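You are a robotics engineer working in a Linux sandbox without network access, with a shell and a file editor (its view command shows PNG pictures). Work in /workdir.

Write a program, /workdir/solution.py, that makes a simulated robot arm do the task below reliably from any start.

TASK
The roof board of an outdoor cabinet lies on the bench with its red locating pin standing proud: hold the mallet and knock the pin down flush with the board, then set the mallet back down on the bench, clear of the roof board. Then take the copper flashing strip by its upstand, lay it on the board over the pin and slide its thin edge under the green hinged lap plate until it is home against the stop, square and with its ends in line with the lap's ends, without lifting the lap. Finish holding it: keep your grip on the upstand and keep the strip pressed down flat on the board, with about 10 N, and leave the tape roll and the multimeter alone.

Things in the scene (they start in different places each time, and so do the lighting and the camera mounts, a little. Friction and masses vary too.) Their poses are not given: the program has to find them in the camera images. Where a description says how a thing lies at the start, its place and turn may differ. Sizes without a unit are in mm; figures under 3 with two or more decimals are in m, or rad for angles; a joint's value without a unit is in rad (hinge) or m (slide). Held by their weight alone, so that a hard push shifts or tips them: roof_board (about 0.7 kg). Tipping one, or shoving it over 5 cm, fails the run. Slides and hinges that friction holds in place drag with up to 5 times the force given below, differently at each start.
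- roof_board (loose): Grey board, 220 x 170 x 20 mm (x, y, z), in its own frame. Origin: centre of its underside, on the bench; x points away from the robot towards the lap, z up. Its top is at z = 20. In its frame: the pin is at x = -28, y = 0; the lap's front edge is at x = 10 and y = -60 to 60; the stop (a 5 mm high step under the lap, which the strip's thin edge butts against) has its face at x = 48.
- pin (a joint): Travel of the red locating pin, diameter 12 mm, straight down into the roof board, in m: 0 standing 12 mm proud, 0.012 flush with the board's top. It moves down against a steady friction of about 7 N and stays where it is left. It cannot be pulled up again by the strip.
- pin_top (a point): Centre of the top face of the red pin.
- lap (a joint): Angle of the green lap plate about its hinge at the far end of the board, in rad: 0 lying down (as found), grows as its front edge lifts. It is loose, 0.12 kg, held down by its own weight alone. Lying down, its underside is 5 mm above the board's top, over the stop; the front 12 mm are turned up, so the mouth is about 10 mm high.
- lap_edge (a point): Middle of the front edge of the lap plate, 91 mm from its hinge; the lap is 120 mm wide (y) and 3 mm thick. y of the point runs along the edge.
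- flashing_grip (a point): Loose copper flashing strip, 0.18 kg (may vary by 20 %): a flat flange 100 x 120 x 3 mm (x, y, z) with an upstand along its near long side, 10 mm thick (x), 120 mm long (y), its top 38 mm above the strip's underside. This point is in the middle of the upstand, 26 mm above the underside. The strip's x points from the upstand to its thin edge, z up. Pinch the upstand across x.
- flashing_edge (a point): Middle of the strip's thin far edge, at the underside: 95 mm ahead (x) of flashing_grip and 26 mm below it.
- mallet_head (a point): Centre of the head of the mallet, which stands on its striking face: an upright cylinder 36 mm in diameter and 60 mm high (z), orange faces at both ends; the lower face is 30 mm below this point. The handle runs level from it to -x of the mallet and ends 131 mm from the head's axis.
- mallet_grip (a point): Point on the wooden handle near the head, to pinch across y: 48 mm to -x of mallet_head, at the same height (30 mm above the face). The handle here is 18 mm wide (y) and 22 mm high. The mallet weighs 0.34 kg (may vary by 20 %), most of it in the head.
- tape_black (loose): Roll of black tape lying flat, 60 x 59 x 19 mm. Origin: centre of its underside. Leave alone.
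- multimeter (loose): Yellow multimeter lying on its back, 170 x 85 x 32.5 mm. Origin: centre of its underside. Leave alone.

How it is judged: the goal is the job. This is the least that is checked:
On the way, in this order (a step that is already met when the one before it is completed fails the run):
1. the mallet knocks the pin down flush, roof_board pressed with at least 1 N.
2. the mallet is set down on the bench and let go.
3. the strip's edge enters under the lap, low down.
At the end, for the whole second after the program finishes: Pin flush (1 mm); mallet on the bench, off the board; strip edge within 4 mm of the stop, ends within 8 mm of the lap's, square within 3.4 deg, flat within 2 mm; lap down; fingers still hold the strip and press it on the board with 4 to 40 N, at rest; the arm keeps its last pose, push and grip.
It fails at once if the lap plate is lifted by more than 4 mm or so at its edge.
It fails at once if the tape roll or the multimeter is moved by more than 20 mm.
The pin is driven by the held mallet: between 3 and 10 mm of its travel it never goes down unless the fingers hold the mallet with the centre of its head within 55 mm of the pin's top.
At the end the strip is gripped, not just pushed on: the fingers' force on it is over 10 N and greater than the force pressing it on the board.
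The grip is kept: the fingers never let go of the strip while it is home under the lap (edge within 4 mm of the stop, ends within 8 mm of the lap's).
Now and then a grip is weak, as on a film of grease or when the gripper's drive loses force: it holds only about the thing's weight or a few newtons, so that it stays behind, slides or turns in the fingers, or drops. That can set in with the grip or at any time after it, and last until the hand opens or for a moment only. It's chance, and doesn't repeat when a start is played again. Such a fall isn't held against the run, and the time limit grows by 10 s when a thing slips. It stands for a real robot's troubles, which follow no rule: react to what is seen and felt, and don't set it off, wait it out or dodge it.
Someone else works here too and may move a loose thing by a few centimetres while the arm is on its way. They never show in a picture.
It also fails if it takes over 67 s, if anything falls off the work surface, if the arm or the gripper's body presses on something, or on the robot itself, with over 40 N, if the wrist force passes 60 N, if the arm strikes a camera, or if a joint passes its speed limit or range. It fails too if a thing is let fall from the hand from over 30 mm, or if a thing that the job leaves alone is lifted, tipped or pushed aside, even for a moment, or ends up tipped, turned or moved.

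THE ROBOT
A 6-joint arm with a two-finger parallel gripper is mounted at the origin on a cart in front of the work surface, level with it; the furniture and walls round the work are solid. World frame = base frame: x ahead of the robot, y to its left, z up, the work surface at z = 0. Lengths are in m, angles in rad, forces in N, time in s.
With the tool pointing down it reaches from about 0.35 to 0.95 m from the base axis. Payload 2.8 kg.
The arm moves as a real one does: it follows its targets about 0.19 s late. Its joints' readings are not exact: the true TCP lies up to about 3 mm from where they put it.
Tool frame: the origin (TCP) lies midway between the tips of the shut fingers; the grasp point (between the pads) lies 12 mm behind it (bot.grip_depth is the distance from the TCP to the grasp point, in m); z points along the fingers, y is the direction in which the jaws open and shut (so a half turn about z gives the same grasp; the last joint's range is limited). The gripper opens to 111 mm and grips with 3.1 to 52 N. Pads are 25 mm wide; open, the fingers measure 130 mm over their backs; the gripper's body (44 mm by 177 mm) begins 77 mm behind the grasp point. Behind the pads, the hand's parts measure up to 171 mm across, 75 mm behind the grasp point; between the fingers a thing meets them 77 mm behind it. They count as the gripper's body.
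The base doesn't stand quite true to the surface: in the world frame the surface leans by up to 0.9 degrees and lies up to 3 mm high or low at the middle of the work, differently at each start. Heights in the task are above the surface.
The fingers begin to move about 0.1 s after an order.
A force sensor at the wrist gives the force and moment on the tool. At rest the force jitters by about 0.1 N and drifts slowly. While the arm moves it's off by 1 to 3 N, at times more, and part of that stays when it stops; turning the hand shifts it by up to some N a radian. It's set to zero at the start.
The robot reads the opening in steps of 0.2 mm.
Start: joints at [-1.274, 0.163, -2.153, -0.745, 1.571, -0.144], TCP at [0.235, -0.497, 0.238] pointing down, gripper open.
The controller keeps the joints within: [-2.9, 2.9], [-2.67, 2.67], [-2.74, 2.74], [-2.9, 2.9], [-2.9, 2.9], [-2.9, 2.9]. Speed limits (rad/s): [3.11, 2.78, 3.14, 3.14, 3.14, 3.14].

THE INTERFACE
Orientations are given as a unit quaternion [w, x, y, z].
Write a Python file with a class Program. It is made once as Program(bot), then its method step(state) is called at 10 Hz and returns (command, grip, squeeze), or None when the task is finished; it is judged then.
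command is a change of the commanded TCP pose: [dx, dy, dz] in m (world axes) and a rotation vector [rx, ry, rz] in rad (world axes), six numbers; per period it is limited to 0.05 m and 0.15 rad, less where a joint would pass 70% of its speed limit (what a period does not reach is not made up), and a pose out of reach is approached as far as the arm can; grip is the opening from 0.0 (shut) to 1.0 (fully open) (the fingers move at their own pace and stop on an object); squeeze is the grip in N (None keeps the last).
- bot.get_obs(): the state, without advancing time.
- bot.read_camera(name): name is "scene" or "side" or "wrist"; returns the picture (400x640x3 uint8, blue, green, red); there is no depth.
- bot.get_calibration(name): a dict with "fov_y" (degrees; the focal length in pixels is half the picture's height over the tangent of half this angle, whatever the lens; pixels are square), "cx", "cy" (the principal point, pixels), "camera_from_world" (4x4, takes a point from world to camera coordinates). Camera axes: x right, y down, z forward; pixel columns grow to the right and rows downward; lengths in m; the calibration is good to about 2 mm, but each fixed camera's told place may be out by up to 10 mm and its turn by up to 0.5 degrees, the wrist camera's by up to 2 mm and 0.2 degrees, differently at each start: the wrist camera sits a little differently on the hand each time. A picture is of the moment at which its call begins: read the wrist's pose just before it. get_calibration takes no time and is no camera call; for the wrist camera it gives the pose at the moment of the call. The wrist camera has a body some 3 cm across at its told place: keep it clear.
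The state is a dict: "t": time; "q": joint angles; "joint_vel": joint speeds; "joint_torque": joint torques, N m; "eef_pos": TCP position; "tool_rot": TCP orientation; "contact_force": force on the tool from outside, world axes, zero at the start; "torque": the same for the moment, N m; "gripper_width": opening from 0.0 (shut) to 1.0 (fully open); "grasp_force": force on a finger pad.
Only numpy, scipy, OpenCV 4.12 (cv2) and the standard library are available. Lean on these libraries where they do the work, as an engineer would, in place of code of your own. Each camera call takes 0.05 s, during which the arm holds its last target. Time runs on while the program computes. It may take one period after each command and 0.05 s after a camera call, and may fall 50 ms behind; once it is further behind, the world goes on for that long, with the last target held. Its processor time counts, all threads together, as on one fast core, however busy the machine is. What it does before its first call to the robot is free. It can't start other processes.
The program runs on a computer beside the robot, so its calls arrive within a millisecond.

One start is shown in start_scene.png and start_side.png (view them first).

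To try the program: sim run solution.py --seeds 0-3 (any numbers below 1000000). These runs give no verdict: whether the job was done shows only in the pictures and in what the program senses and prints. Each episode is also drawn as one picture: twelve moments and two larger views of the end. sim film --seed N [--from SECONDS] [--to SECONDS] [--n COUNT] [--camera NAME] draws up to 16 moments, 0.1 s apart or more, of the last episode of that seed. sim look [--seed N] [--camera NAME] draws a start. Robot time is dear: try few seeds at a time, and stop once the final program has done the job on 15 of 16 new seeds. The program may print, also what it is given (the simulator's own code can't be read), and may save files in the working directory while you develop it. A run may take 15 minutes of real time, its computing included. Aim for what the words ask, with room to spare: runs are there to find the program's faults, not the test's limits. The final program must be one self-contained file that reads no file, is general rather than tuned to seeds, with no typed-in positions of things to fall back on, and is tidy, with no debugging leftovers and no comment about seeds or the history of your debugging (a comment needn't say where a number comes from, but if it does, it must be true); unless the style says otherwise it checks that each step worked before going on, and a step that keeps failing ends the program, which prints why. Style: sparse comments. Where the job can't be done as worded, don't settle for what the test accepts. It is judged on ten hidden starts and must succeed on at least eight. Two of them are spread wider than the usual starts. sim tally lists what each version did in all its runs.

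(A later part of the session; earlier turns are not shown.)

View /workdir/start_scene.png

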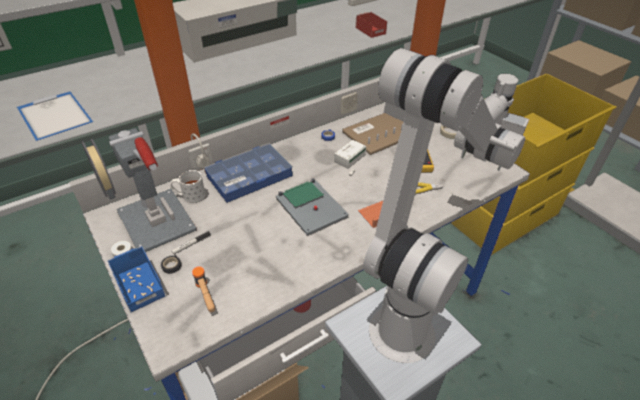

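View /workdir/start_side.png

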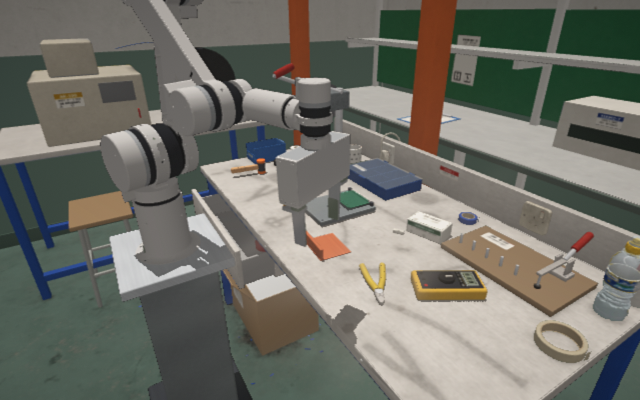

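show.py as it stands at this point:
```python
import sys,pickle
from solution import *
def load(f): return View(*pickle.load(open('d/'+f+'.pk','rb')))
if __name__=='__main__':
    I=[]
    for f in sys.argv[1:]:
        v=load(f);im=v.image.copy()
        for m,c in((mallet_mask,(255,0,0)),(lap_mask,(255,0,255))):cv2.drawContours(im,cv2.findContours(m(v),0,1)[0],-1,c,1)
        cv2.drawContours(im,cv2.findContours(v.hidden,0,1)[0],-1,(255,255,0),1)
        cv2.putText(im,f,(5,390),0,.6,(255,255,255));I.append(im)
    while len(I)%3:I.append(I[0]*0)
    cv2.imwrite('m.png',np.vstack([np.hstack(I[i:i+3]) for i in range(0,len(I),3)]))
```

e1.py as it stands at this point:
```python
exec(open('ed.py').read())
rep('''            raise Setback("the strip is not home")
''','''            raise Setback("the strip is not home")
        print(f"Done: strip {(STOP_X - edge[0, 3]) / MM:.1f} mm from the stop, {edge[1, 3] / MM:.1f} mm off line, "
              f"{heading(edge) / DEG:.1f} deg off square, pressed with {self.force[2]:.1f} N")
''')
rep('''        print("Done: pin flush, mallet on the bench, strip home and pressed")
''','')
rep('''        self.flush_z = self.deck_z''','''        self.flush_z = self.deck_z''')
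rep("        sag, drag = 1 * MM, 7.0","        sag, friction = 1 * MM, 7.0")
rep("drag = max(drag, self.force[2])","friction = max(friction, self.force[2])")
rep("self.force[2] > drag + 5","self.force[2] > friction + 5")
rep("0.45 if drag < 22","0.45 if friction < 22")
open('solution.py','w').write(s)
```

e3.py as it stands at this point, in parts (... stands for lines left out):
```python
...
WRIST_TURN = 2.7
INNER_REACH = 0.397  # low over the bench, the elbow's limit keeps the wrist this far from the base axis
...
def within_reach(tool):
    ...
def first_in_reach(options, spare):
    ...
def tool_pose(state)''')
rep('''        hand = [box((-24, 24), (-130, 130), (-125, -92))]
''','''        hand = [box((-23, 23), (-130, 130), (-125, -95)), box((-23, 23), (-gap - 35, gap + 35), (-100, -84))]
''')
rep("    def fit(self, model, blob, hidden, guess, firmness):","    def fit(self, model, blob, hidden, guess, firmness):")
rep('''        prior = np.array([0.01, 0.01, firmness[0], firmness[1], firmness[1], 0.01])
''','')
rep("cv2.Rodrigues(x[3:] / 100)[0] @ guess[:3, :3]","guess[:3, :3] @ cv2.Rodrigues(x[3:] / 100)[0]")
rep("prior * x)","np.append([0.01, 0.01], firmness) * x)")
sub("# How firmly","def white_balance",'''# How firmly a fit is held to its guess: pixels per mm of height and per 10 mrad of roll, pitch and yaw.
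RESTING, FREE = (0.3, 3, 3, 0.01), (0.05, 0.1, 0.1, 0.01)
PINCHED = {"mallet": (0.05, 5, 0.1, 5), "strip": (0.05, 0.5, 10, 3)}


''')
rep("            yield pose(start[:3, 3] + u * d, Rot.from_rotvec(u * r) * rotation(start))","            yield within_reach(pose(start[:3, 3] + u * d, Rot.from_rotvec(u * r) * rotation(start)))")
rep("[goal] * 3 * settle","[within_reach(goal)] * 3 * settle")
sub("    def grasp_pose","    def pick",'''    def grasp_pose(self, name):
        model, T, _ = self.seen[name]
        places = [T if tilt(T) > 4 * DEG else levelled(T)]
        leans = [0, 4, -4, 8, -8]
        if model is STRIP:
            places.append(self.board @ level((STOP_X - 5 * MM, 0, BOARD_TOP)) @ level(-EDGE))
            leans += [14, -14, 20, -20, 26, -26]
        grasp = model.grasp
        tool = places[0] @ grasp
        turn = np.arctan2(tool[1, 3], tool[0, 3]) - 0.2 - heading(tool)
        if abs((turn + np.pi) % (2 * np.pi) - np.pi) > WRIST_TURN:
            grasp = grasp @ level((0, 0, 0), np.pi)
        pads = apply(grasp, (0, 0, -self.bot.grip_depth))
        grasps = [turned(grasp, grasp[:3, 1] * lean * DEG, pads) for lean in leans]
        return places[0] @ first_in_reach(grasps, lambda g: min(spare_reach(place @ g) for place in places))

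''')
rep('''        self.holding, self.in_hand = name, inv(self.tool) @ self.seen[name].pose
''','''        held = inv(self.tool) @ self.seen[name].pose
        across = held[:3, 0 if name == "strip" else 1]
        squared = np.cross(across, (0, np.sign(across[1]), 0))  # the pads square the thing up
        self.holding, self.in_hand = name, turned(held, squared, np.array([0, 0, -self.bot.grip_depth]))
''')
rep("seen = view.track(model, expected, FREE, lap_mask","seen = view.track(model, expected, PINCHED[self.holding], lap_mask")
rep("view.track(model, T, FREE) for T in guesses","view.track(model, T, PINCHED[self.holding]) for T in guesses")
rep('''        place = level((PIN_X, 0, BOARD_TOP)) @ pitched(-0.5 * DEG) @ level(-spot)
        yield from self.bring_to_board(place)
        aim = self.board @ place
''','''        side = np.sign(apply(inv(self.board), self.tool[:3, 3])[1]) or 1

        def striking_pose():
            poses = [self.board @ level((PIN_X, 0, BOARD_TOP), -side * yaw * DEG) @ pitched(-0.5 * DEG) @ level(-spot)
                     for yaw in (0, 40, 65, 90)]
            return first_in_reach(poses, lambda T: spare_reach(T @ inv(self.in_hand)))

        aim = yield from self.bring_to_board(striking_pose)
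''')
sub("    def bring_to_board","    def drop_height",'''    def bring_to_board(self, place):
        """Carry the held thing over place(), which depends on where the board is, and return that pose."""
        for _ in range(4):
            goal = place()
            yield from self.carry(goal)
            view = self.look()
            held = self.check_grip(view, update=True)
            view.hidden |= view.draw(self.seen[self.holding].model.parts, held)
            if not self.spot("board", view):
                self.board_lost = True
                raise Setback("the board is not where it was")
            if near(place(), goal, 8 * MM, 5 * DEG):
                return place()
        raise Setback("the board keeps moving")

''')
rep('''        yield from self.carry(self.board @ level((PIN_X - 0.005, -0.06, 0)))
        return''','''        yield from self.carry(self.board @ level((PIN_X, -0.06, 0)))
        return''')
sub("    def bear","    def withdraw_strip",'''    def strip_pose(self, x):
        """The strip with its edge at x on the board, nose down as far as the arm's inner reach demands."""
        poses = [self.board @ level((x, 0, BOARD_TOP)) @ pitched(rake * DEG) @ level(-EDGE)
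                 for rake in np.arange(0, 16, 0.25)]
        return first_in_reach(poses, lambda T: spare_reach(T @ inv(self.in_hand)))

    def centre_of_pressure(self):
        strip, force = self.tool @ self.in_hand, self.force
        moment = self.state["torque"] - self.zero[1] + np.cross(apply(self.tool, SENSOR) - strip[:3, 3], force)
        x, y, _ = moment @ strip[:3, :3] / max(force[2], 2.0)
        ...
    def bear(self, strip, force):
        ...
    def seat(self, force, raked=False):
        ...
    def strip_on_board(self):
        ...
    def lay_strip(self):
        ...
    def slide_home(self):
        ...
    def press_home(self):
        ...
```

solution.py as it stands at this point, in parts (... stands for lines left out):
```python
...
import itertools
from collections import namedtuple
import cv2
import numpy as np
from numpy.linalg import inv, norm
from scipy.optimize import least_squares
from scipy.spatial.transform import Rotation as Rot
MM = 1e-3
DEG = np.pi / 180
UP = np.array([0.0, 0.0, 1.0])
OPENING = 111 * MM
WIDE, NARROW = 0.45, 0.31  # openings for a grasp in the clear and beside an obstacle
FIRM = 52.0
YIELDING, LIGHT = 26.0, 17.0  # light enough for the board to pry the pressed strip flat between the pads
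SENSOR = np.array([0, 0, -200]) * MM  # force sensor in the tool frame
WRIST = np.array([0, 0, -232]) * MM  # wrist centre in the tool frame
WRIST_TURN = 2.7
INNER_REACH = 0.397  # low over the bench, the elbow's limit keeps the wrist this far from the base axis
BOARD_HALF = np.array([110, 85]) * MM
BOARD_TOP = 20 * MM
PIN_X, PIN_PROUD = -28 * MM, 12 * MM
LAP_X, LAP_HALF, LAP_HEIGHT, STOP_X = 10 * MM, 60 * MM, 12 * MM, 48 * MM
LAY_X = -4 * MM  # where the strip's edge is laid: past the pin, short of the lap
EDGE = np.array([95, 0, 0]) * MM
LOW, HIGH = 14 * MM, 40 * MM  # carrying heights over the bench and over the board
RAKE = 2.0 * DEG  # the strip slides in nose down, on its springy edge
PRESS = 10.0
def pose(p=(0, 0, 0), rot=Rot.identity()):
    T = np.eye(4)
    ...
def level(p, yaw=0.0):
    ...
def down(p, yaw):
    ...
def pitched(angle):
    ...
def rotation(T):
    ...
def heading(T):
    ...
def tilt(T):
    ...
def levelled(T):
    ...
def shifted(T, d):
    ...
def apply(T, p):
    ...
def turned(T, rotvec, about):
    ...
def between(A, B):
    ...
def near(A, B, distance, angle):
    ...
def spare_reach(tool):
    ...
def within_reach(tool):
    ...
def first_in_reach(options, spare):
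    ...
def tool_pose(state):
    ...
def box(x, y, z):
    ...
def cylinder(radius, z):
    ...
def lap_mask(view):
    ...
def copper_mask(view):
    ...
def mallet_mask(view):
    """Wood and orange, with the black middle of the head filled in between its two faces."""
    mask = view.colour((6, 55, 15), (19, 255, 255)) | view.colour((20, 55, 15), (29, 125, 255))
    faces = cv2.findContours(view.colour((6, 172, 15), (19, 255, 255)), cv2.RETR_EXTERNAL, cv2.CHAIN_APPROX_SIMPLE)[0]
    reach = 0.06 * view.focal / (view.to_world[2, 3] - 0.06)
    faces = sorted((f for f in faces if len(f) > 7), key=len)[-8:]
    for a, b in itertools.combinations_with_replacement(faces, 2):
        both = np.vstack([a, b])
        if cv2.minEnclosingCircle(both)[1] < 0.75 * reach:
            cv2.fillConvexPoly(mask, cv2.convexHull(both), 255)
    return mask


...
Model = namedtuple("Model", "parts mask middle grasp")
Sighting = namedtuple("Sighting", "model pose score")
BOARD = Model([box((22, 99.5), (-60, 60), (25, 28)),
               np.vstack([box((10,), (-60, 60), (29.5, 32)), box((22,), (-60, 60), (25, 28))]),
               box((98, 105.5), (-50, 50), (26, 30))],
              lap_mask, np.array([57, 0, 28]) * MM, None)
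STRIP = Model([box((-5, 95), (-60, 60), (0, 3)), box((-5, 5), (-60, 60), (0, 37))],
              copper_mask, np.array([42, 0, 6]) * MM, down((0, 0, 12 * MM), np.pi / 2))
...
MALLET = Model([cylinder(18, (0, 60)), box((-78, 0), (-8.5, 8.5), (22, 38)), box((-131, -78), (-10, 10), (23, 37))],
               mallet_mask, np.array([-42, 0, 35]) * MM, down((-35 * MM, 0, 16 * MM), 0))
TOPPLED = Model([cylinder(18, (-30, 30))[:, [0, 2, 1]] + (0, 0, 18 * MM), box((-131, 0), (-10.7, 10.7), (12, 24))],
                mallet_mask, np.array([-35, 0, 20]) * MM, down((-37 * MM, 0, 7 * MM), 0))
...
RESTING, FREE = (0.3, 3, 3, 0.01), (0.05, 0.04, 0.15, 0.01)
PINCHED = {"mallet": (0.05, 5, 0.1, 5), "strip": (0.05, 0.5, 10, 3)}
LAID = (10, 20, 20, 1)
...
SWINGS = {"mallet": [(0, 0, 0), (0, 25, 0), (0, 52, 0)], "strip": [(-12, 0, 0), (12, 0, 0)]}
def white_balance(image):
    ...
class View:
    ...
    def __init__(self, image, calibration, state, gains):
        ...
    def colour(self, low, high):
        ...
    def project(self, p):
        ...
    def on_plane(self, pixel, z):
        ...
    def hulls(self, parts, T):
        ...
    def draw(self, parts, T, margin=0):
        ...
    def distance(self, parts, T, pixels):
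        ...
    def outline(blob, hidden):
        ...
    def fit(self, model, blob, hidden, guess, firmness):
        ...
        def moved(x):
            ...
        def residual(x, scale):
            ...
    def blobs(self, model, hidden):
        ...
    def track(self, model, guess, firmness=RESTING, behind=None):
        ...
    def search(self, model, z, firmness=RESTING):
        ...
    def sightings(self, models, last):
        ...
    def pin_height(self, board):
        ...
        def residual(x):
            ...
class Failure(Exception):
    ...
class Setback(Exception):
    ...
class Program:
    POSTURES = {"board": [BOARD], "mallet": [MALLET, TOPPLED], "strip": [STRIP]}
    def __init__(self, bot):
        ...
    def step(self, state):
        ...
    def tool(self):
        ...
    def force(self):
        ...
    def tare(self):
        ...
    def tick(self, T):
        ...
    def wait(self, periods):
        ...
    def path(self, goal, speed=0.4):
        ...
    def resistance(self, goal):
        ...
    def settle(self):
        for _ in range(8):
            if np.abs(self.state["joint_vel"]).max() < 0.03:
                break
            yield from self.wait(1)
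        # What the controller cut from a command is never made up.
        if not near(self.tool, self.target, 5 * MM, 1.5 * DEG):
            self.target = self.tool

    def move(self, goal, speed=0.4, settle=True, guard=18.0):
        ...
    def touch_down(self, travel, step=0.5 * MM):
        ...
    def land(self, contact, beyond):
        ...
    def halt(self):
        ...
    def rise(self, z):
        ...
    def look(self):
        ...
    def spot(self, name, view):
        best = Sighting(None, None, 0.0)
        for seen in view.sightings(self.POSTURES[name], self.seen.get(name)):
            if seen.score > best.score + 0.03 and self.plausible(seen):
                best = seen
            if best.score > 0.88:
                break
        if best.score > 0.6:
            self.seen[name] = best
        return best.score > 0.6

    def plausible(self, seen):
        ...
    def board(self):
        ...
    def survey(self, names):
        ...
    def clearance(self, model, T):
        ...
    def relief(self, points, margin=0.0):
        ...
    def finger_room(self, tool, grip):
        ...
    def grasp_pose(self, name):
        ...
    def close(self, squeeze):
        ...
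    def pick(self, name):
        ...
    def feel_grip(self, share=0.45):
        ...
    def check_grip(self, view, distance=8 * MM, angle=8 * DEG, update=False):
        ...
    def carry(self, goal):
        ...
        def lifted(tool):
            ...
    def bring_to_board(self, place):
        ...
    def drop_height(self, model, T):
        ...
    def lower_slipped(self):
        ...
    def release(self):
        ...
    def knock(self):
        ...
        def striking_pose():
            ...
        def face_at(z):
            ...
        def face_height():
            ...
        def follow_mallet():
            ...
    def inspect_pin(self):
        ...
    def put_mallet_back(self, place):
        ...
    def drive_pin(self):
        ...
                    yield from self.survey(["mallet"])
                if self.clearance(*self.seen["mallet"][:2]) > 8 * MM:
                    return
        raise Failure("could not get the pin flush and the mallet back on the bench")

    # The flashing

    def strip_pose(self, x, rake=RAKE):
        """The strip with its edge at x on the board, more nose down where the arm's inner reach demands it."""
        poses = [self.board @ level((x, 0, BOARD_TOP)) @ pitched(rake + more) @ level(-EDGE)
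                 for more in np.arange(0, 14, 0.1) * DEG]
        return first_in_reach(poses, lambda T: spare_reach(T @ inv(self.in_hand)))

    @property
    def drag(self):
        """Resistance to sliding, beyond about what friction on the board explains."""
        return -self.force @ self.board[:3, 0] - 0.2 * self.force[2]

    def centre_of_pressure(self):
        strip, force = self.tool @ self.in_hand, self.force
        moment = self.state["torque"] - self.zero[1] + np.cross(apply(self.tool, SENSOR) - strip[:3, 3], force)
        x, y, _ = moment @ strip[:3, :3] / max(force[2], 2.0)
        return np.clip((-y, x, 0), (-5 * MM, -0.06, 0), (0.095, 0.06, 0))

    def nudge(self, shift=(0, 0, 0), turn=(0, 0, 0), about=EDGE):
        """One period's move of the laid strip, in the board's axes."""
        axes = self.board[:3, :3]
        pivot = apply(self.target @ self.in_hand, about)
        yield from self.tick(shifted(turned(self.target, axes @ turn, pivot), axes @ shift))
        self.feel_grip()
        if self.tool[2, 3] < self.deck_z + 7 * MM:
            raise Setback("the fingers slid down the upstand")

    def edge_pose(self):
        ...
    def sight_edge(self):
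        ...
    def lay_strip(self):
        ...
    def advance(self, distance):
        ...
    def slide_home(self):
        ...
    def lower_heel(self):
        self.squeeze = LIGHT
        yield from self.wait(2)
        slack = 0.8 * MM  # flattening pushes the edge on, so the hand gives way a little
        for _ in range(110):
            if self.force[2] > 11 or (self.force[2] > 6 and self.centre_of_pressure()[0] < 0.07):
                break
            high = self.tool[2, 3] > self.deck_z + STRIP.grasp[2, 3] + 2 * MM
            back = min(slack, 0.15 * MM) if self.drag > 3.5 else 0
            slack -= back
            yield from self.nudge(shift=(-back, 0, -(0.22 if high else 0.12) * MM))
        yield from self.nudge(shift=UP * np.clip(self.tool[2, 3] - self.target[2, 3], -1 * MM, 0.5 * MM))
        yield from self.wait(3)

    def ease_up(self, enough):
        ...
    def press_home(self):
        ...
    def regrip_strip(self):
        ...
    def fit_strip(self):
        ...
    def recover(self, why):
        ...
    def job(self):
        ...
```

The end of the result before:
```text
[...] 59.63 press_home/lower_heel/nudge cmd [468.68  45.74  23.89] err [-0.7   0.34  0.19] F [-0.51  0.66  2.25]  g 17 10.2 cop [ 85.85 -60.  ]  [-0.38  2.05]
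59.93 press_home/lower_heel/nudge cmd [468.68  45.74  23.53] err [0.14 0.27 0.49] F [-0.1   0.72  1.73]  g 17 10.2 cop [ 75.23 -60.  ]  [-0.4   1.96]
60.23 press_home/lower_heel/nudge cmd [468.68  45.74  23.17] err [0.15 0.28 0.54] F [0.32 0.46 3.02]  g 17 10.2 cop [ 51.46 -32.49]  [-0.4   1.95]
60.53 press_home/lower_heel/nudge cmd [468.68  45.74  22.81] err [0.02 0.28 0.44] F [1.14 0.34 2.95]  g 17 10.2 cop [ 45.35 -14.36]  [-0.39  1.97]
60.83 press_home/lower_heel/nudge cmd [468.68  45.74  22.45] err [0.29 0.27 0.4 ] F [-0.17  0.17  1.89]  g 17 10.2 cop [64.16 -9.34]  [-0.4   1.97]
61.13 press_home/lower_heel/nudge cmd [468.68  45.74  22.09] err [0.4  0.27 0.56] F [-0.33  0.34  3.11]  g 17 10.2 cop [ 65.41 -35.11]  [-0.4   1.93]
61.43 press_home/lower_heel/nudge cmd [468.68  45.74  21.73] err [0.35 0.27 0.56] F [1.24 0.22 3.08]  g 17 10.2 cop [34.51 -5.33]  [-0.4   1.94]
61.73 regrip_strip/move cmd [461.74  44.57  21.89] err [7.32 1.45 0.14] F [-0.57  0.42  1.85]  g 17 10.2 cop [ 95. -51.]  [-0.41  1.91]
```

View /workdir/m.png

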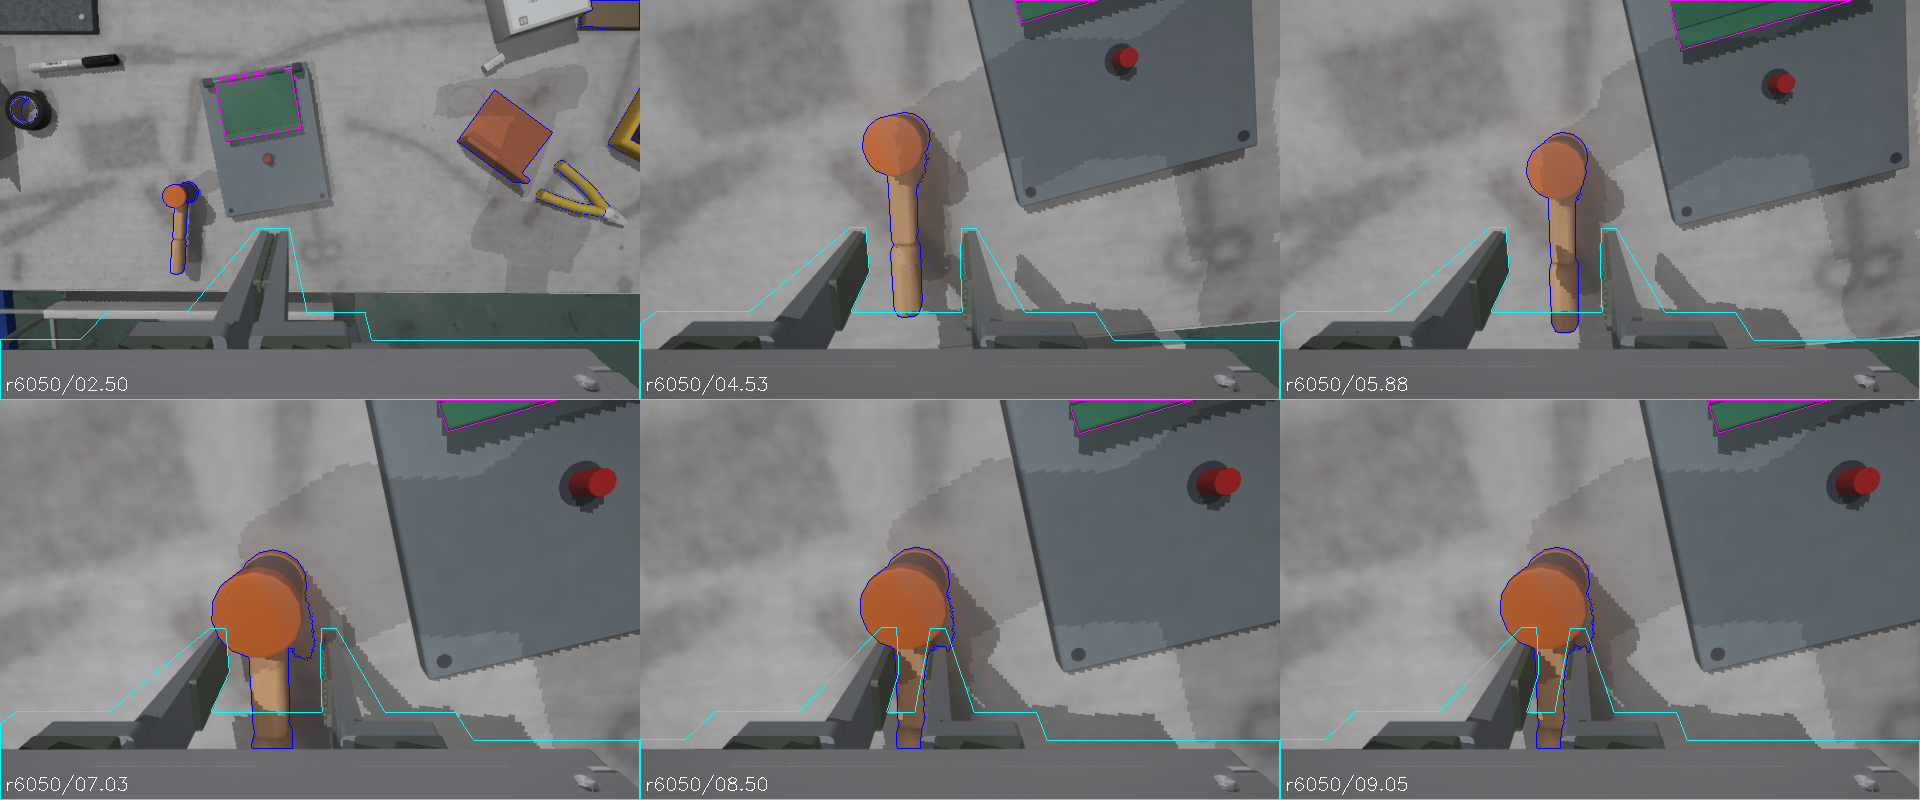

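```bash
cd /workdir; cat > t10.py <<'E'
from show import *
import glob,solution
cands={'old':lambda S,V:S>=55,
 'a':lambda S,V:S>=np.interp(V,(90,150),(90,55)),
 'b':lambda S,V:S>=np.interp(V,(100,170),(105,55)),
 'c':lambda S,V:S>=75,
 'd':lambda S,V:S>=np.interp(V,(100,200),(100,60))}
def mk(c):
    def f(view):
        H,S,V=cv2.split(view.hsv)
        mask = (view.colour((6, 55, 15), (19, 255, 255)) | view.colour((20, 55, 15), (29, 125, 255)))&(c(S,V)*255).astype(np.uint8)
        faces = cv2.findContours(view.colour((6, 172, 15), (19, 255, 255)), cv2.RETR_EXTERNAL, cv2.CHAIN_APPROX_SIMPLE)[0]
        reach = 0.06 * view.focal / (view.to_world[2, 3] - 0.06)
        faces = sorted((f for f in faces if len(f) > 7), key=len)[-8:]
        for a, b in itertools.combinations_with_replacement(faces, 2):
            both = np.vstack([a, b])
            if cv2.minEnclosingCircle(both)[1] < 0.75 * reach: cv2.fillConvexPoly(mask, cv2.convexHull(both), 255)
        return mask
    return f
for d in sorted(glob.glob('d/r*')):
    fs=sorted(glob.glob(d+'/*.pk'))
    out=[]
    for f in fs[:5]:
        if float(f.split('/')[-1][:-3])>7.6: break
        v=load(f[2:-3]);s=v.search(MALLET._replace(mask=mk(cands['c'])),0.)
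        if s.pose is None: continue
        out.append([v.track(MALLET._replace(mask=mk(c)),s.pose).score for c in cands.values()])
    if out: print(d,np.round(np.min(out,0),2),np.round(np.mean(out,0),2))
v=load('r6050/07.03');print(v.hsv[235,295:325:2].T); print(v.hsv[290,245:295:4].T)
E
python3 t10.py
```

```text
d/r0013 [0.84 0.62 0.52 0.73 0.53] [0.9  0.74 0.54 0.81 0.56]
d/r2015 [0.11 0.12 0.1  0.12 0.11] [0.73 0.73 0.72 0.73 0.72]
d/r2235 [0.91 0.89 0.86 0.9  0.87] [0.94 0.94 0.92 0.94 0.92]
d/r2750 [0.9  0.87 0.85 0.89 0.86] [0.94 0.93 0.92 0.93 0.92]
d/r3179 [0.93 0.91 0.92 0.91 0.91] [0.94 0.94 0.94 0.94 0.94]
d/r3380 [0.9  0.88 0.88 0.89 0.87] [0.93 0.92 0.91 0.92 0.91]
d/r4418 [0.91 0.87 0.85 0.89 0.86] [0.93 0.91 0.9  0.92 0.9 ]
d/r4720 [0.12 0.11 0.1  0.11 0.1 ] [0.59 0.58 0.58 0.58 0.58]
d/r5559 [0.89 0.86 0.85 0.87 0.84] [0.93 0.91 0.9  0.91 0.9 ]
d/r5870 [0.83 0.51 0.44 0.8  0.44] [0.89 0.73 0.53 0.88 0.61]
d/r6050 [0.84 0.77 0.51 0.79 0.57] [0.87 0.87 0.64 0.88 0.73]
d/r6715 [0.33 0.33 0.33 0.34 0.33] [0.79 0.79 0.79 0.8  0.79]
d/r6882 [0.82 0.57 0.51 0.74 0.51] [0.9  0.82 0.78 0.88 0.79]
d/r7347 [0.3  0.1  0.11 0.1  0.1 ] [0.62 0.56 0.56 0.57 0.56]
d/r7410 [0.11 0.11 0.11 0.1  0.27] [0.74 0.73 0.72 0.73 0.76]
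d/r7463 [0.82 0.49 0.37 0.66 0.4 ] [0.89 0.72 0.6  0.81 0.66]
d/r7721 [0.93 0.91 0.9  0.91 0.9 ] [0.94 0.93 0.92 0.93 0.92]
d/r7891 [0.91 0.89 0.86 0.9  0.87] [0.93 0.92 0.9  0.93 0.91]
d/r8360 [0.9  0.79 0.45 0.88 0.48] [0.94 0.91 0.66 0.94 0.78]
d/r8829 [0.91 0.91 0.9  0.9  0.9 ] [0.93 0.93 0.92 0.93 0.92]
d/r9082 [0.1  0.11 0.1  0.1  0.11] [0.73 0.73 0.72 0.73 0.73]
d/r9211 [0.93 0.92 0.89 0.92 0.91] [0.94 0.94 0.92 0.93 0.93]
d/r9513 [0.07 0.07 0.07 0.07 0.07] [0.72 0.72 0.71 0.72 0.71]
[[ 10   9   9   8   9   8   9   8   8   9   8   8   8   9   8]
 [172 139  78  73  69  66  64  64  59  54  54  47  47  42  42]
 [156 114  98  98  96  96  96  95  95  95  95  97  97  97  91]]
[[  8   5  15  15  15  15  14  14  14  13  13  13   9]
 [  7  11 106 104 105 105 104 105 108 112 112  65  23]
 [137 137 181 186 184 184 184 187 177 153 109  82  77]]
```

```bash
cd /workdir; python3 - <<'E'
s=open('t10.py').read()
i=s.index("cands=");j=s.index("def mk")
s=s[:i]+"""cands={'old':lambda H,S:S>=55,
 'a':lambda H,S:S>=np.where(H<=10,100,55),
 'b':lambda H,S:S>=np.where(H<=11,100,55),
 'c':lambda H,S:S>=np.where(H<=10,85,55),
 'd':lambda H,S:S>=np.where(H<=11,85,55),
 'e':lambda H,S:S>=np.where(H<=11,90,45),}
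"""+s[j:]
s=s.replace("c(S,V)","c(H,S)").replace("(6, 55, 15)","(6, 30, 15)").replace("(20, 55, 15)","(20, 30, 15)").replace("if s.pose is None","if s.score<.6").replace("cands['c']","cands['old']").replace("7.6","9")
open('t10.py','w').write(s)
E
python3 t10.py; python3 show.py r7463/02.50 $(ls d/r7463/*.pk | sed 's/^d.//;s/.pk//' | sed -n 2,3p) $(ls d/r5870/*.pk | sed 's/^d.//;s/.pk//' | sed -n 1,3p)
```

View /workdir/m.png

```text
d/r0013 [0.84 0.75 0.74 0.75 0.74 0.76] [0.9  0.85 0.85 0.85 0.85 0.85]
d/r2015 [0.91 0.9  0.9  0.91 0.91 0.91] [0.94 0.93 0.93 0.94 0.94 0.93]
d/r2235 [0.91 0.9  0.9  0.9  0.91 0.91] [0.94 0.94 0.93 0.94 0.94 0.94]
d/r2750 [0.9  0.89 0.89 0.9  0.89 0.91] [0.93 0.93 0.93 0.93 0.93 0.93]
d/r3179 [0.92 0.93 0.92 0.92 0.92 0.93] [0.94 0.94 0.94 0.94 0.94 0.94]
d/r3380 [0.9  0.9  0.9  0.9  0.9  0.92] [0.93 0.93 0.93 0.93 0.93 0.93]
d/r4418 [0.9  0.9  0.9  0.9  0.91 0.91] [0.93 0.93 0.93 0.93 0.93 0.93]
d/r4720 [0.92 0.92 0.92 0.92 0.92 0.93] [0.93 0.93 0.93 0.93 0.93 0.94]
d/r5559 [0.89 0.89 0.88 0.89 0.88 0.91] [0.92 0.92 0.92 0.92 0.92 0.93]
d/r5870 [0.83 0.81 0.74 0.82 0.82 0.83] [0.89 0.88 0.84 0.88 0.88 0.89]
d/r6050 [0.83 0.81 0.8  0.82 0.82 0.83] [0.86 0.84 0.83 0.88 0.88 0.87]
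d/r6715 [0.93 0.93 0.93 0.93 0.93 0.93] [0.94 0.94 0.94 0.94 0.94 0.93]
d/r6882 [0.82 0.81 0.81 0.81 0.82 0.83] [0.9  0.89 0.89 0.9  0.9  0.9 ]
d/r7347 [0.91 0.91 0.91 0.91 0.91 0.92] [0.93 0.93 0.93 0.93 0.93 0.93]
d/r7410 [0.92 0.92 0.92 0.92 0.92 0.93] [0.94 0.94 0.94 0.94 0.94 0.94]
d/r7463 [0.82 0.81 0.73 0.81 0.74 0.75] [0.89 0.88 0.84 0.88 0.85 0.84]
d/r7721 [0.93 0.92 0.92 0.93 0.92 0.92] [0.94 0.94 0.93 0.94 0.94 0.93]
d/r7891 [0.91 0.91 0.91 0.91 0.91 0.92] [0.93 0.93 0.93 0.93 0.93 0.94]
d/r8360 [0.9  0.89 0.9  0.9  0.9  0.91] [0.94 0.93 0.93 0.94 0.93 0.94]
d/r8829 [0.91 0.91 0.91 0.91 0.91 0.91] [0.93 0.93 0.93 0.93 0.93 0.92]
d/r9082 [0.93 0.93 0.93 0.93 0.93 0.93] [0.94 0.94 0.94 0.94 0.94 0.94]
d/r9211 [0.93 0.92 0.92 0.92 0.92 0.92] [0.94 0.94 0.94 0.94 0.94 0.93]
d/r9513 [0.92 0.92 0.92 0.92 0.92 0.93] [0.93 0.93 0.93 0.93 0.93 0.94]
[[ 10   9   9   8   9   8   9   8   8   9   8   8   8   9   8]
 [172 139  78  73  69  66  64  64  59  54  54  47  47  42  42]
 [156 114  98  98  96  96  96  95  95  95  95  97  97  97  91]]
[[  8   5  15  15  15  15  14  14  14  13  13  13   9]
 [  7  11 106 104 105 105 104 105 108 112 112  65  23]
 [137 137 181 186 184 184 184 187 177 153 109  82  77]]
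```

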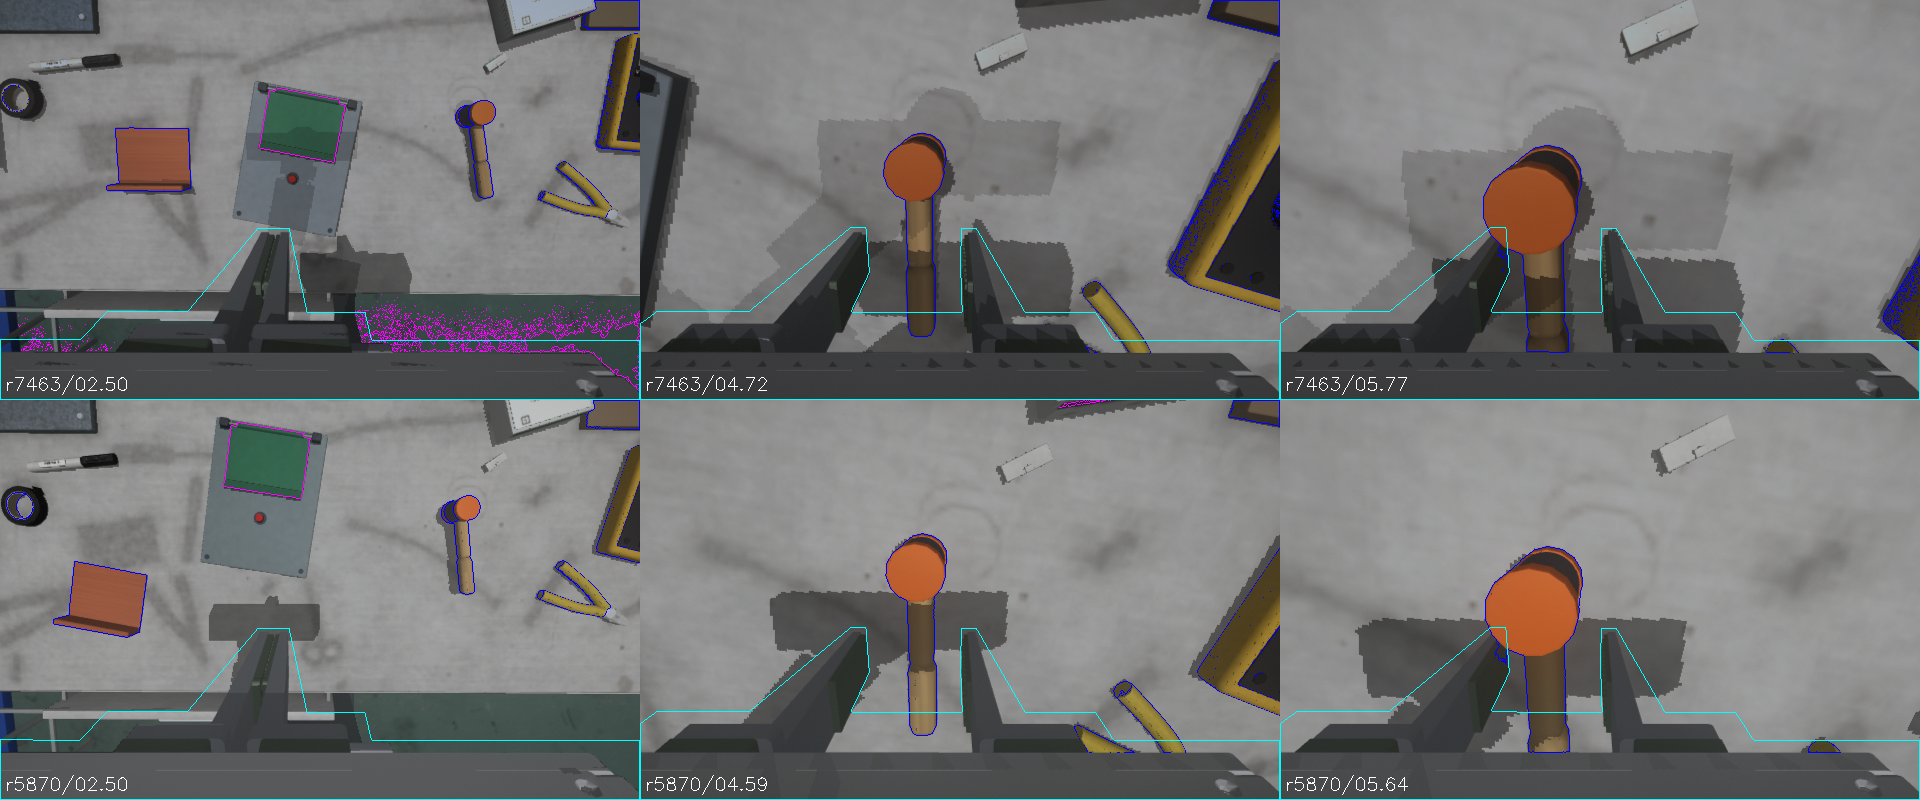

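```bash
cd /workdir; cat > t10.py <<'E'
from show import *
import glob,solution
def mk(leak,fh,fs):
    def f(view):
        mask = view.colour((6, leak, 15), (10, 255, 255)) | view.colour((11, 55, 15), (19, 255, 255)) | view.colour((20, 55, 15), (29, 125, 255))
        faces = cv2.findContours(view.colour((6, 172, 15), (19, 255, 255))|view.colour((6, fs, 15), (fh, 255, 255)), cv2.RETR_EXTERNAL, cv2.CHAIN_APPROX_SIMPLE)[0]
        reach = 0.06 * view.focal / (view.to_world[2, 3] - 0.06)
        faces = sorted((f for f in faces if len(f) > 7), key=len)[-8:]
        for a, b in itertools.combinations_with_replacement(faces, 2):
            both = np.vstack([a, b])
            if cv2.minEnclosingCircle(both)[1] < 0.75 * reach: cv2.fillConvexPoly(mask, cv2.convexHull(both), 255)
        return mask
    return f
C=[(55,12,172),(85,12,172),(85,11,125),(85,12,125),(85,11,100),(85,12,140),(95,11,110)]
print(C);A=[]
for d in sorted(glob.glob('d/r*')):
    fs=sorted(glob.glob(d+'/*.pk'))
    out=[];last=None
    for f in fs[:7]:
        v=load(f[2:-3])
        if last is not None and v.hidden is not None and pickle.load(open(f,'rb'))[2]['gripper_width']<.3: g=v.tool@inv(MALLET.grasp);firm=PINCHED['mallet']
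        else:
            s=v.search(MALLET,0.);g=s.pose;firm=RESTING
            if s.score<.6: continue
        last=g
        r=[v.track(MALLET._replace(mask=mk(*c)),g,firm).score for c in C]
        if max(r)>.6: out.append(r)
    if out: print(d,len(out),np.round(np.min(out,0),2),np.round(np.mean(out,0),2));A+=out
print(np.round(np.mean(A,0),3),np.round(np.percentile(A,3,axis=0),3))
E
python3 t10.py
```

```text
[(55, 12, 172), (85, 12, 172), (85, 11, 125), (85, 12, 125), (85, 11, 100), (85, 12, 140), (95, 11, 110)]
d/r0013 6 [0.84 0.75 0.9  0.9  0.91 0.9  0.9 ] [0.93 0.91 0.94 0.94 0.94 0.94 0.94]
d/r2015 6 [0.91 0.91 0.91 0.91 0.91 0.91 0.91] [0.95 0.95 0.95 0.95 0.95 0.95 0.95]
d/r2235 6 [0.91 0.9  0.9  0.9  0.91 0.9  0.91] [0.94 0.94 0.94 0.94 0.94 0.94 0.94]
d/r2750 6 [0.9 0.9 0.9 0.9 0.9 0.9 0.9] [0.95 0.95 0.95 0.95 0.95 0.95 0.95]
d/r3179 6 [0.92 0.92 0.93 0.93 0.93 0.92 0.93] [0.95 0.95 0.95 0.95 0.95 0.95 0.95]
d/r3380 6 [0.9  0.9  0.9  0.9  0.89 0.9  0.9 ] [0.95 0.95 0.95 0.95 0.95 0.95 0.95]
d/r4418 6 [0.9 0.9 0.9 0.9 0.9 0.9 0.9] [0.95 0.95 0.95 0.95 0.95 0.95 0.95]
d/r4720 6 [0.65 0.64 0.65 0.65 0.65 0.64 0.65] [0.9 0.9 0.9 0.9 0.9 0.9 0.9]
d/r5559 6 [0.89 0.89 0.89 0.89 0.89 0.89 0.89] [0.95 0.95 0.94 0.94 0.94 0.95 0.94]
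d/r5870 6 [0.83 0.82 0.9  0.9  0.9  0.82 0.9 ] [0.93 0.93 0.95 0.95 0.95 0.93 0.95]
d/r6050 6 [0.76 0.82 0.91 0.9  0.9  0.88 0.91] [0.84 0.89 0.94 0.94 0.94 0.9  0.94]
d/r6715 6 [0.93 0.93 0.93 0.93 0.93 0.93 0.93] [0.94 0.95 0.94 0.94 0.94 0.94 0.94]
d/r6882 6 [0.82 0.81 0.89 0.89 0.89 0.86 0.89] [0.92 0.91 0.94 0.94 0.95 0.94 0.95]
d/r7347 6 [0.91 0.91 0.92 0.92 0.92 0.92 0.92] [0.95 0.95 0.95 0.95 0.96 0.95 0.96]
d/r7410 6 [0.92 0.92 0.92 0.92 0.92 0.92 0.92] [0.95 0.95 0.95 0.95 0.95 0.95 0.95]
d/r7463 6 [0.82 0.81 0.9  0.9  0.9  0.9  0.9 ] [0.94 0.93 0.95 0.95 0.95 0.95 0.95]
d/r7721 6 [0.93 0.93 0.93 0.93 0.93 0.92 0.92] [0.95 0.95 0.96 0.95 0.96 0.95 0.95]
d/r7891 6 [0.91 0.91 0.91 0.91 0.91 0.91 0.91] [0.95 0.95 0.95 0.95 0.95 0.95 0.95]
d/r8360 6 [0.9 0.9 0.9 0.9 0.9 0.9 0.9] [0.95 0.94 0.95 0.95 0.95 0.95 0.95]
d/r8829 6 [0.91 0.91 0.9  0.9  0.9  0.91 0.9 ] [0.95 0.95 0.95 0.95 0.95 0.95 0.94]
d/r9082 6 [0.93 0.93 0.93 0.93 0.93 0.93 0.93] [0.94 0.94 0.95 0.95 0.95 0.94 0.95]
d/r9211 6 [0.93 0.92 0.92 0.92 0.92 0.92 0.93] [0.96 0.95 0.96 0.96 0.96 0.96 0.96]
d/r9513 6 [0.92 0.92 0.92 0.92 0.92 0.92 0.92] [0.95 0.95 0.95 0.95 0.95 0.95 0.95]
[0.938 0.939 0.946 0.946 0.947 0.944 0.946] [0.824 0.818 0.898 0.897 0.898 0.888 0.896]
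```

```bash
cd /workdir; cat > e1.py <<'E'
exec(open('ed.py').read())
sub('''    mask = view.colour((6, 55, 15), (19''','''    reach = 0.06''','''    mask = view.colour((6, 85, 15), (10, 255, 255))  # anything paler is its reflection in the bench
    mask |= view.colour((11, 55, 15), (19, 255, 255)) | view.colour((20, 55, 15), (29, 125, 255))
    orange = view.colour((6, 110, 15), (11, 255, 255)) | view.colour((12, 172, 15), (19, 255, 255))
    faces = cv2.findContours(orange, cv2.RETR_EXTERNAL, cv2.CHAIN_APPROX_SIMPLE)[0]
''')
rep("seen.score > best.score + 0.03","seen.score > best.score + 0.07")
rep("if best.score > 0.88:","if best.score > 0.86:")
rep('''            if np.abs(self.state["joint_vel"]).max() < 0.03:
                break
            yield from self.wait(1)
        # What the controller cut from a command is never made up.
        if not near(self.tool, self.target, 5 * MM, 1.5 * DEG):
            self.target = self.tool
''','''            if np.abs(self.state["joint_vel"]).max() < 0.03 and near(self.tool, self.target, 5 * MM, 1.5 * DEG):
                return
            yield from self.wait(1)
        # What the controller cut from a command is never made up.
        if not near(self.tool, self.target, 5 * MM, 1.5 * DEG):
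            self.target = self.tool
''')
rep('''    def strip_pose(self, x, rake=RAKE):
        """The strip with its edge at x on the board, more nose down where the arm's inner reach demands it."""
''','''    def strip_pose(self, x):
        """The strip with its edge at x on the board, more nose down at first and where the arm's reach demands it."""
        rake = np.interp(x, (LAP_X, STOP_X - 10 * MM), (RAKE + 1.5 * DEG, RAKE))
''')
rep('''        if self.tool[2, 3] < self.deck_z + 7 * MM:''','''        if self.heel_height < -3.5 * MM:''')
rep('''            high = self.tool[2, 3] > self.deck_z + STRIP.grasp[2, 3] + 2 * MM
''','')
rep("-(0.22 if high else 0.12) * MM","-(0.22 if self.heel_height > 2 * MM else 0.12) * MM")
rep('''    def centre_of_pressure(self):''','''    @property
    def heel_height(self):
        return (self.tool @ self.in_hand)[2, 3] - self.deck_z

    def centre_of_pressure(self):''')
open('solution.py','w').write(s)
E
python3 e1.py; awk 'length>120' solution.py
cat > t11.py <<'E'
from show import *
import glob,re
for d in sorted(glob.glob('d/r*')):
    L=open(d+'/log.txt').read()
    e=re.findall(r'EDGE \[([^]]*)\] \[([^]]*)\] ([\d.]+)',L)
    if len(e)>2:
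        z=[float(a.split()[2])+95*np.sin(float(b.split()[1])*DEG) for a,b,c in e]
        print(d,'board scores',[c for a,b,c in e][:6],'origin-firstedge %.1f'%(z[-1]-float(e[0][0].split()[2])))
E
python3 t11.py; python3 show.py $(ls d/r6050/*.pk | sed 's/^d.//;s/.pk//' | awk -F/ '$2>39' | head -3) $(ls d/r9513/*.pk | sed 's/^d.//;s/.pk//' | tail -3)
```

View /workdir/m.png

```text
d/r0013 board scores ['0.96', '0.93', '0.93', '0.92'] origin-firstedge 0.8
d/r2015 board scores ['0.99', '0.9', '0.92', '0.92'] origin-firstedge 1.6
d/r2235 board scores ['0.98', '0.98', '0.98', '0.98'] origin-firstedge 2.4
d/r2750 board scores ['0.97', '0.95', '0.95', '0.95'] origin-firstedge 0.8
d/r3179 board scores ['0.98', '0.95', '0.96', '0.96'] origin-firstedge 1.1
d/r3380 board scores ['0.97', '0.95', '0.95', '0.95'] origin-firstedge 1.2
d/r4418 board scores ['0.98', '0.87', '0.91', '0.93'] origin-firstedge 1.3
d/r4720 board scores ['0.98', '0.89', '0.91', '0.91'] origin-firstedge 2.2
d/r5559 board scores ['0.97', '0.95', '0.96', '0.94', '0.97', '0.97'] origin-firstedge -0.5
d/r5870 board scores ['0.98', '0.92', '0.94', '0.94'] origin-firstedge 1.7
d/r6050 board scores ['0.98', '0.76', '0.76', '0.8', '0.79', '0.85'] origin-firstedge 1.4
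d/r6715 board scores ['0.98', '0.95', '0.94', '0.94'] origin-firstedge 0.9
d/r6882 board scores ['0.98', '0.96', '0.95', '0.95'] origin-firstedge 1.9
d/r7347 board scores ['0.98', '0.87', '0.9', '0.91'] origin-firstedge 2.5
d/r7410 board scores ['0.98', '0.95', '0.95', '0.95'] origin-firstedge 1.1
d/r7463 board scores ['0.98', '0.86', '0.91', '0.92'] origin-firstedge 1.2
d/r7721 board scores ['0.98', '0.93', '0.93', '0.94'] origin-firstedge 1.6
d/r7891 board scores ['0.97', '0.95', '0.96', '0.96'] origin-firstedge -0.6
d/r8360 board scores ['0.97', '0.94', '0.94', '0.94'] origin-firstedge 1.3
d/r8829 board scores ['0.97', '0.94', '0.94', '0.94', '0.95', '0.95'] origin-firstedge 1.4
d/r9082 board scores ['0.98', '0.89', '0.92', '0.93'] origin-firstedge 1.9
d/r9211 board scores ['0.98', '0.95', '0.95', '0.95'] origin-firstedge 1.1
d/r9513 board scores ['0.98', '0.78', '0.84', '0.85'] origin-firstedge 2.9
```

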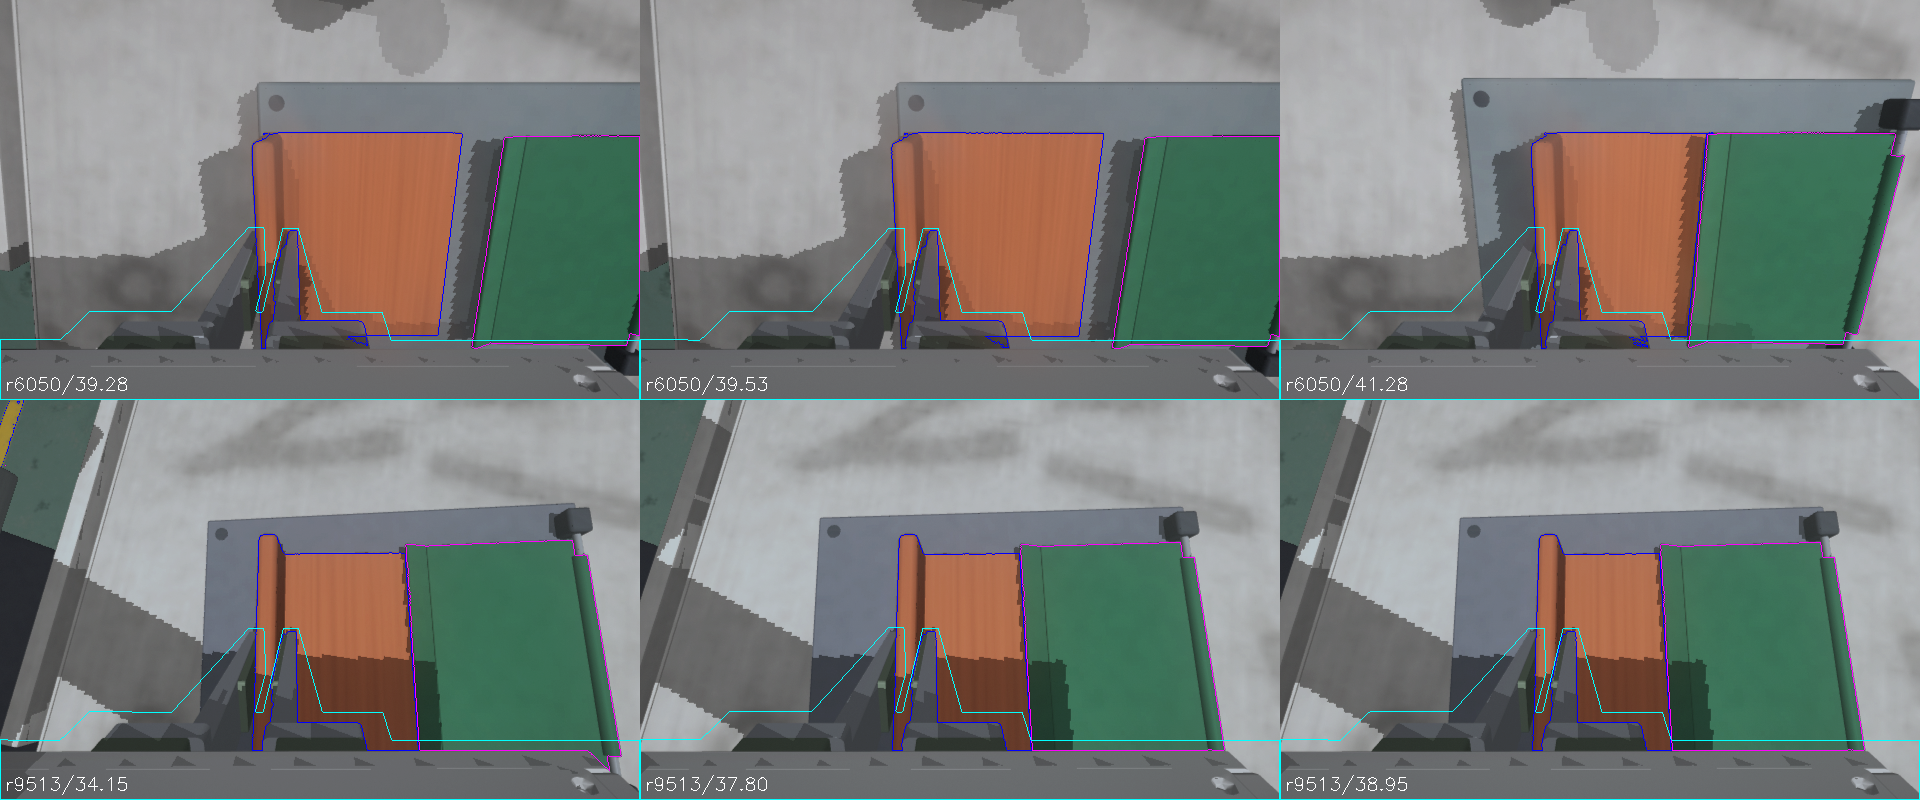

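```bash
cd /workdir; sed -i 's/self.heel_height < -3.5 \* MM/self.heel_height < -3 * MM/' solution.py; cat solution.py dev.py > run.py; sim run run.py --seeds 301; grep SPOT d/r6050/log.txt;  grep -E "lay_strip cmd|slide_home|EDGE" d/r6050/log.txt | sed 's/fit_strip.//; s/M \[[^]]*\]//; s/rp \[[^]]*\]//' | awk 'NR%2' | cut -c1-160
```

```text
seed 301: ran (39.36 s, 0.11 s of it while the program computed)
  peaks (forces smoothed over 0.04 s; joint_speed as a share of its limit): {'wrist_N': 17.59, 'joint_speed': 0.51}; upsets: ['mallet was moved 23 mm at 3.6 s']
  printed:
    d/r6050
    knocked t 14.7 flush-vision 0.9 force 17.6 proud 0.32
    pin seen 0.07 at 16.2
    Done: strip 1.1 mm from the stop, 0.1 mm off line, 0.2 deg off square, pressed with 9.8 N
    end t 36.9
    edge [46.84  0.07 17.62] [-0.11  1.9   0.12] F [-0.76 -0.22  9.82] -> [-0.76 -0.2   9.92] cop [47.05  5.95] grasp 32
seed 301 drawn, picture: /workdir/pics/film_60_301.png
1 run
   SPOT board True 0.93 [514.03  55.19  -7.03] [-0.01  0.05  9.5 ] 
   SPOT mallet True 0.9 [432.   187.42  -3.37] [ 0.02  0.   -6.19] 
   SPOT strip True 0.95 [ 485.02 -307.93   -5.  ] [ -0.02   0.06 -34.33] 
   SPOT mallet True 0.94 [450.36 199.68  -3.14] [-0.02  0.19 -5.85] 
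   SPOT mallet True 0.94 [450.06 199.94  -4.12] [-0.05  0.23 -5.67] 
   SPOT mallet True 0.93 [449.8  200.04  -3.47] [ 0.01  0.43 -5.55] 
   SPOT board True 0.97 [512.78  55.74  -4.31] [0.   0.05 9.36] 
   SPOT mallet True 0.92 [451.89 199.6   -2.12] [ 0.08  0.44 -5.48] 
   SPOT strip True 0.96 [ 485.14 -306.53   -5.28] [ -0.18   0.21 -34.58] 
   SPOT strip True 0.98 [ 485.49 -306.26   -6.21] [ -0.12  -0.   -34.51] 
   SPOT board True 0.93 [515.1   55.51  -4.83] [-0.13  0.59  9.67] 
29.51 lay_strip cmd [417.99  37.16  30.92] err [ 0.37 -0.25  1.67] F [-0.09  0.33  1.95]  g 26 9.9 cop [ 46.67 -60.  ]  [0.11 3.44]
   EDGE [-3.61 -0.7  19.73] [0.06 3.39 0.14] 0.98
30.11 slide_home/advance/nudge cmd [422.8   38.72  30.82] err [-4.31 -1.98  0.83] F [ 0.91 -0.9   5.77]  g 26 9.9 cop [63.35  0.57]  [-0.08  3.42]
30.31 slide_home/advance/nudge cmd [427.78  39.23  30.82] err [-5.65 -1.26  0.95] F [-0.18 -0.39  4.33]  g 26 9.9 cop [52.49 15.74]  [-0.15  3.27]
30.51 slide_home/advance/nudge cmd [432.69  40.08  30.74] err [-6.92 -1.37 -0.65] F [-0.67  0.05  6.41]  g 27 10.2 cop [80.39 -8.88]  [-0.09  3.55]
30.71 slide_home/advance/nudge cmd [437.53  41.    30.3 ] err [-7.25 -1.6  -0.98] F [-1.02  0.13  7.26]  g 27 10.2 cop [ 83.45 -11.71]  [-0.08  3.61]
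30.91 slide_home/advance/nudge cmd [442.34  42.09  29.85] err [-6.72 -2.09  0.09] F [-0.17 -1.01  6.57]  g 26 9.9 cop [62.44 34.99]  [-0.17  3.33]
31.11 slide_home/advance/nudge cmd [447.16  43.11  29.41] err [-6.47 -2.43  1.34] F [-0.37  0.47  2.27]  g 26 9.9 cop [85.96 -4.66]  [-0.25  3.02]
31.31 slide_home/advance/nudge cmd [452.05  43.71  28.96] err [-5.79 -1.78  2.89] F [0.34 0.17 0.05]  g 26 9.9 cop [ -5.   -12.05]  [-0.23  2.57]
31.51 slide_home/advance/nudge cmd [456.95  44.35  28.51] err [-6.37 -1.46  1.76] F [-0.37  0.27  0.55]  g 26 9.9 cop [  6.64 -39.56]  [-0.16  2.43]
31.61 slide_home/advance/nudge cmd [458.24  44.44  28.39] err [-5.45 -1.16  1.25] F [ 0.37  0.57 -0.04]  g 26 9.9 cop [ -5. -60.]  [-0.14  2.34]
31.86 slide_home/advance/nudge cmd [460.82  44.72  28.33] err [-3.39 -0.8   0.86] F [0.21 0.38 0.84]  g 26 9.9 cop [ -5.   -55.22]  [-0.12  2.08]
32.06 slide_home/advance/nudge cmd [463.4   45.09  28.33] err [-3.44 -0.89  0.64] F [ 0.13 -0.57  0.88]  g 26 9.9 cop [13.44 39.63]  [-0.12  2.01]
32.26 slide_home/advance/nudge cmd [465.98  45.4   28.33] err [-3.46 -0.89  0.51] F [-0.09 -0.06  1.79]  g 26 9.9 cop [31.47 -4.66]  [-0.12  2.  ]
32.46 slide_home/advance/nudge cmd [466.67  45.51  28.33] err [-1.64 -0.68  0.38] F [-0.3  -0.14  2.57]  g 26 9.9 cop [62.31 -2.23]  [-0.11  2.01]
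32.66 slide_home/advance/nudge cmd [467.37  45.61  28.33] err [-1.01 -0.59  0.29] F [ 0.07 -0.12  3.26]  g 26 9.9 cop [34.19 -4.78]  [-0.11  2.02]
32.86 slide_home/advance/nudge cmd [468.06  45.7   28.33] err [-1.02 -0.56  0.22] F [ 0.14 -0.54  3.42]  g 26 9.9 cop [33.57 27.7 ]  [-0.11  2.03]
33.06 slide_home/advance/nudge cmd [468.77  45.71  28.33] err [-1.15 -0.36  0.08] F [-0.22 -0.25  2.85]  g 17 9.9 cop [50.27  2.79]  [-0.07  2.05]
33.26 slide_home/advance/nudge cmd [469.46  45.86  28.33] err [-1.15 -0.45  0.04] F [-0.01  0.07  3.02]  g 16 9.9 cop [ 35.44 -10.71]  [-0.07  2.06]
33.46 slide_home/nudge cmd [468.05  45.49  28.33] err [ 0.5   0.03 -0.21] F [-3.27 -0.5   3.15]  g 16 9.9 cop [66.75  8.5 ]  [-0.06  2.12]
   EDGE [46.84  0.07 17.62] [-0.11  1.9   0.12] 0.85
```

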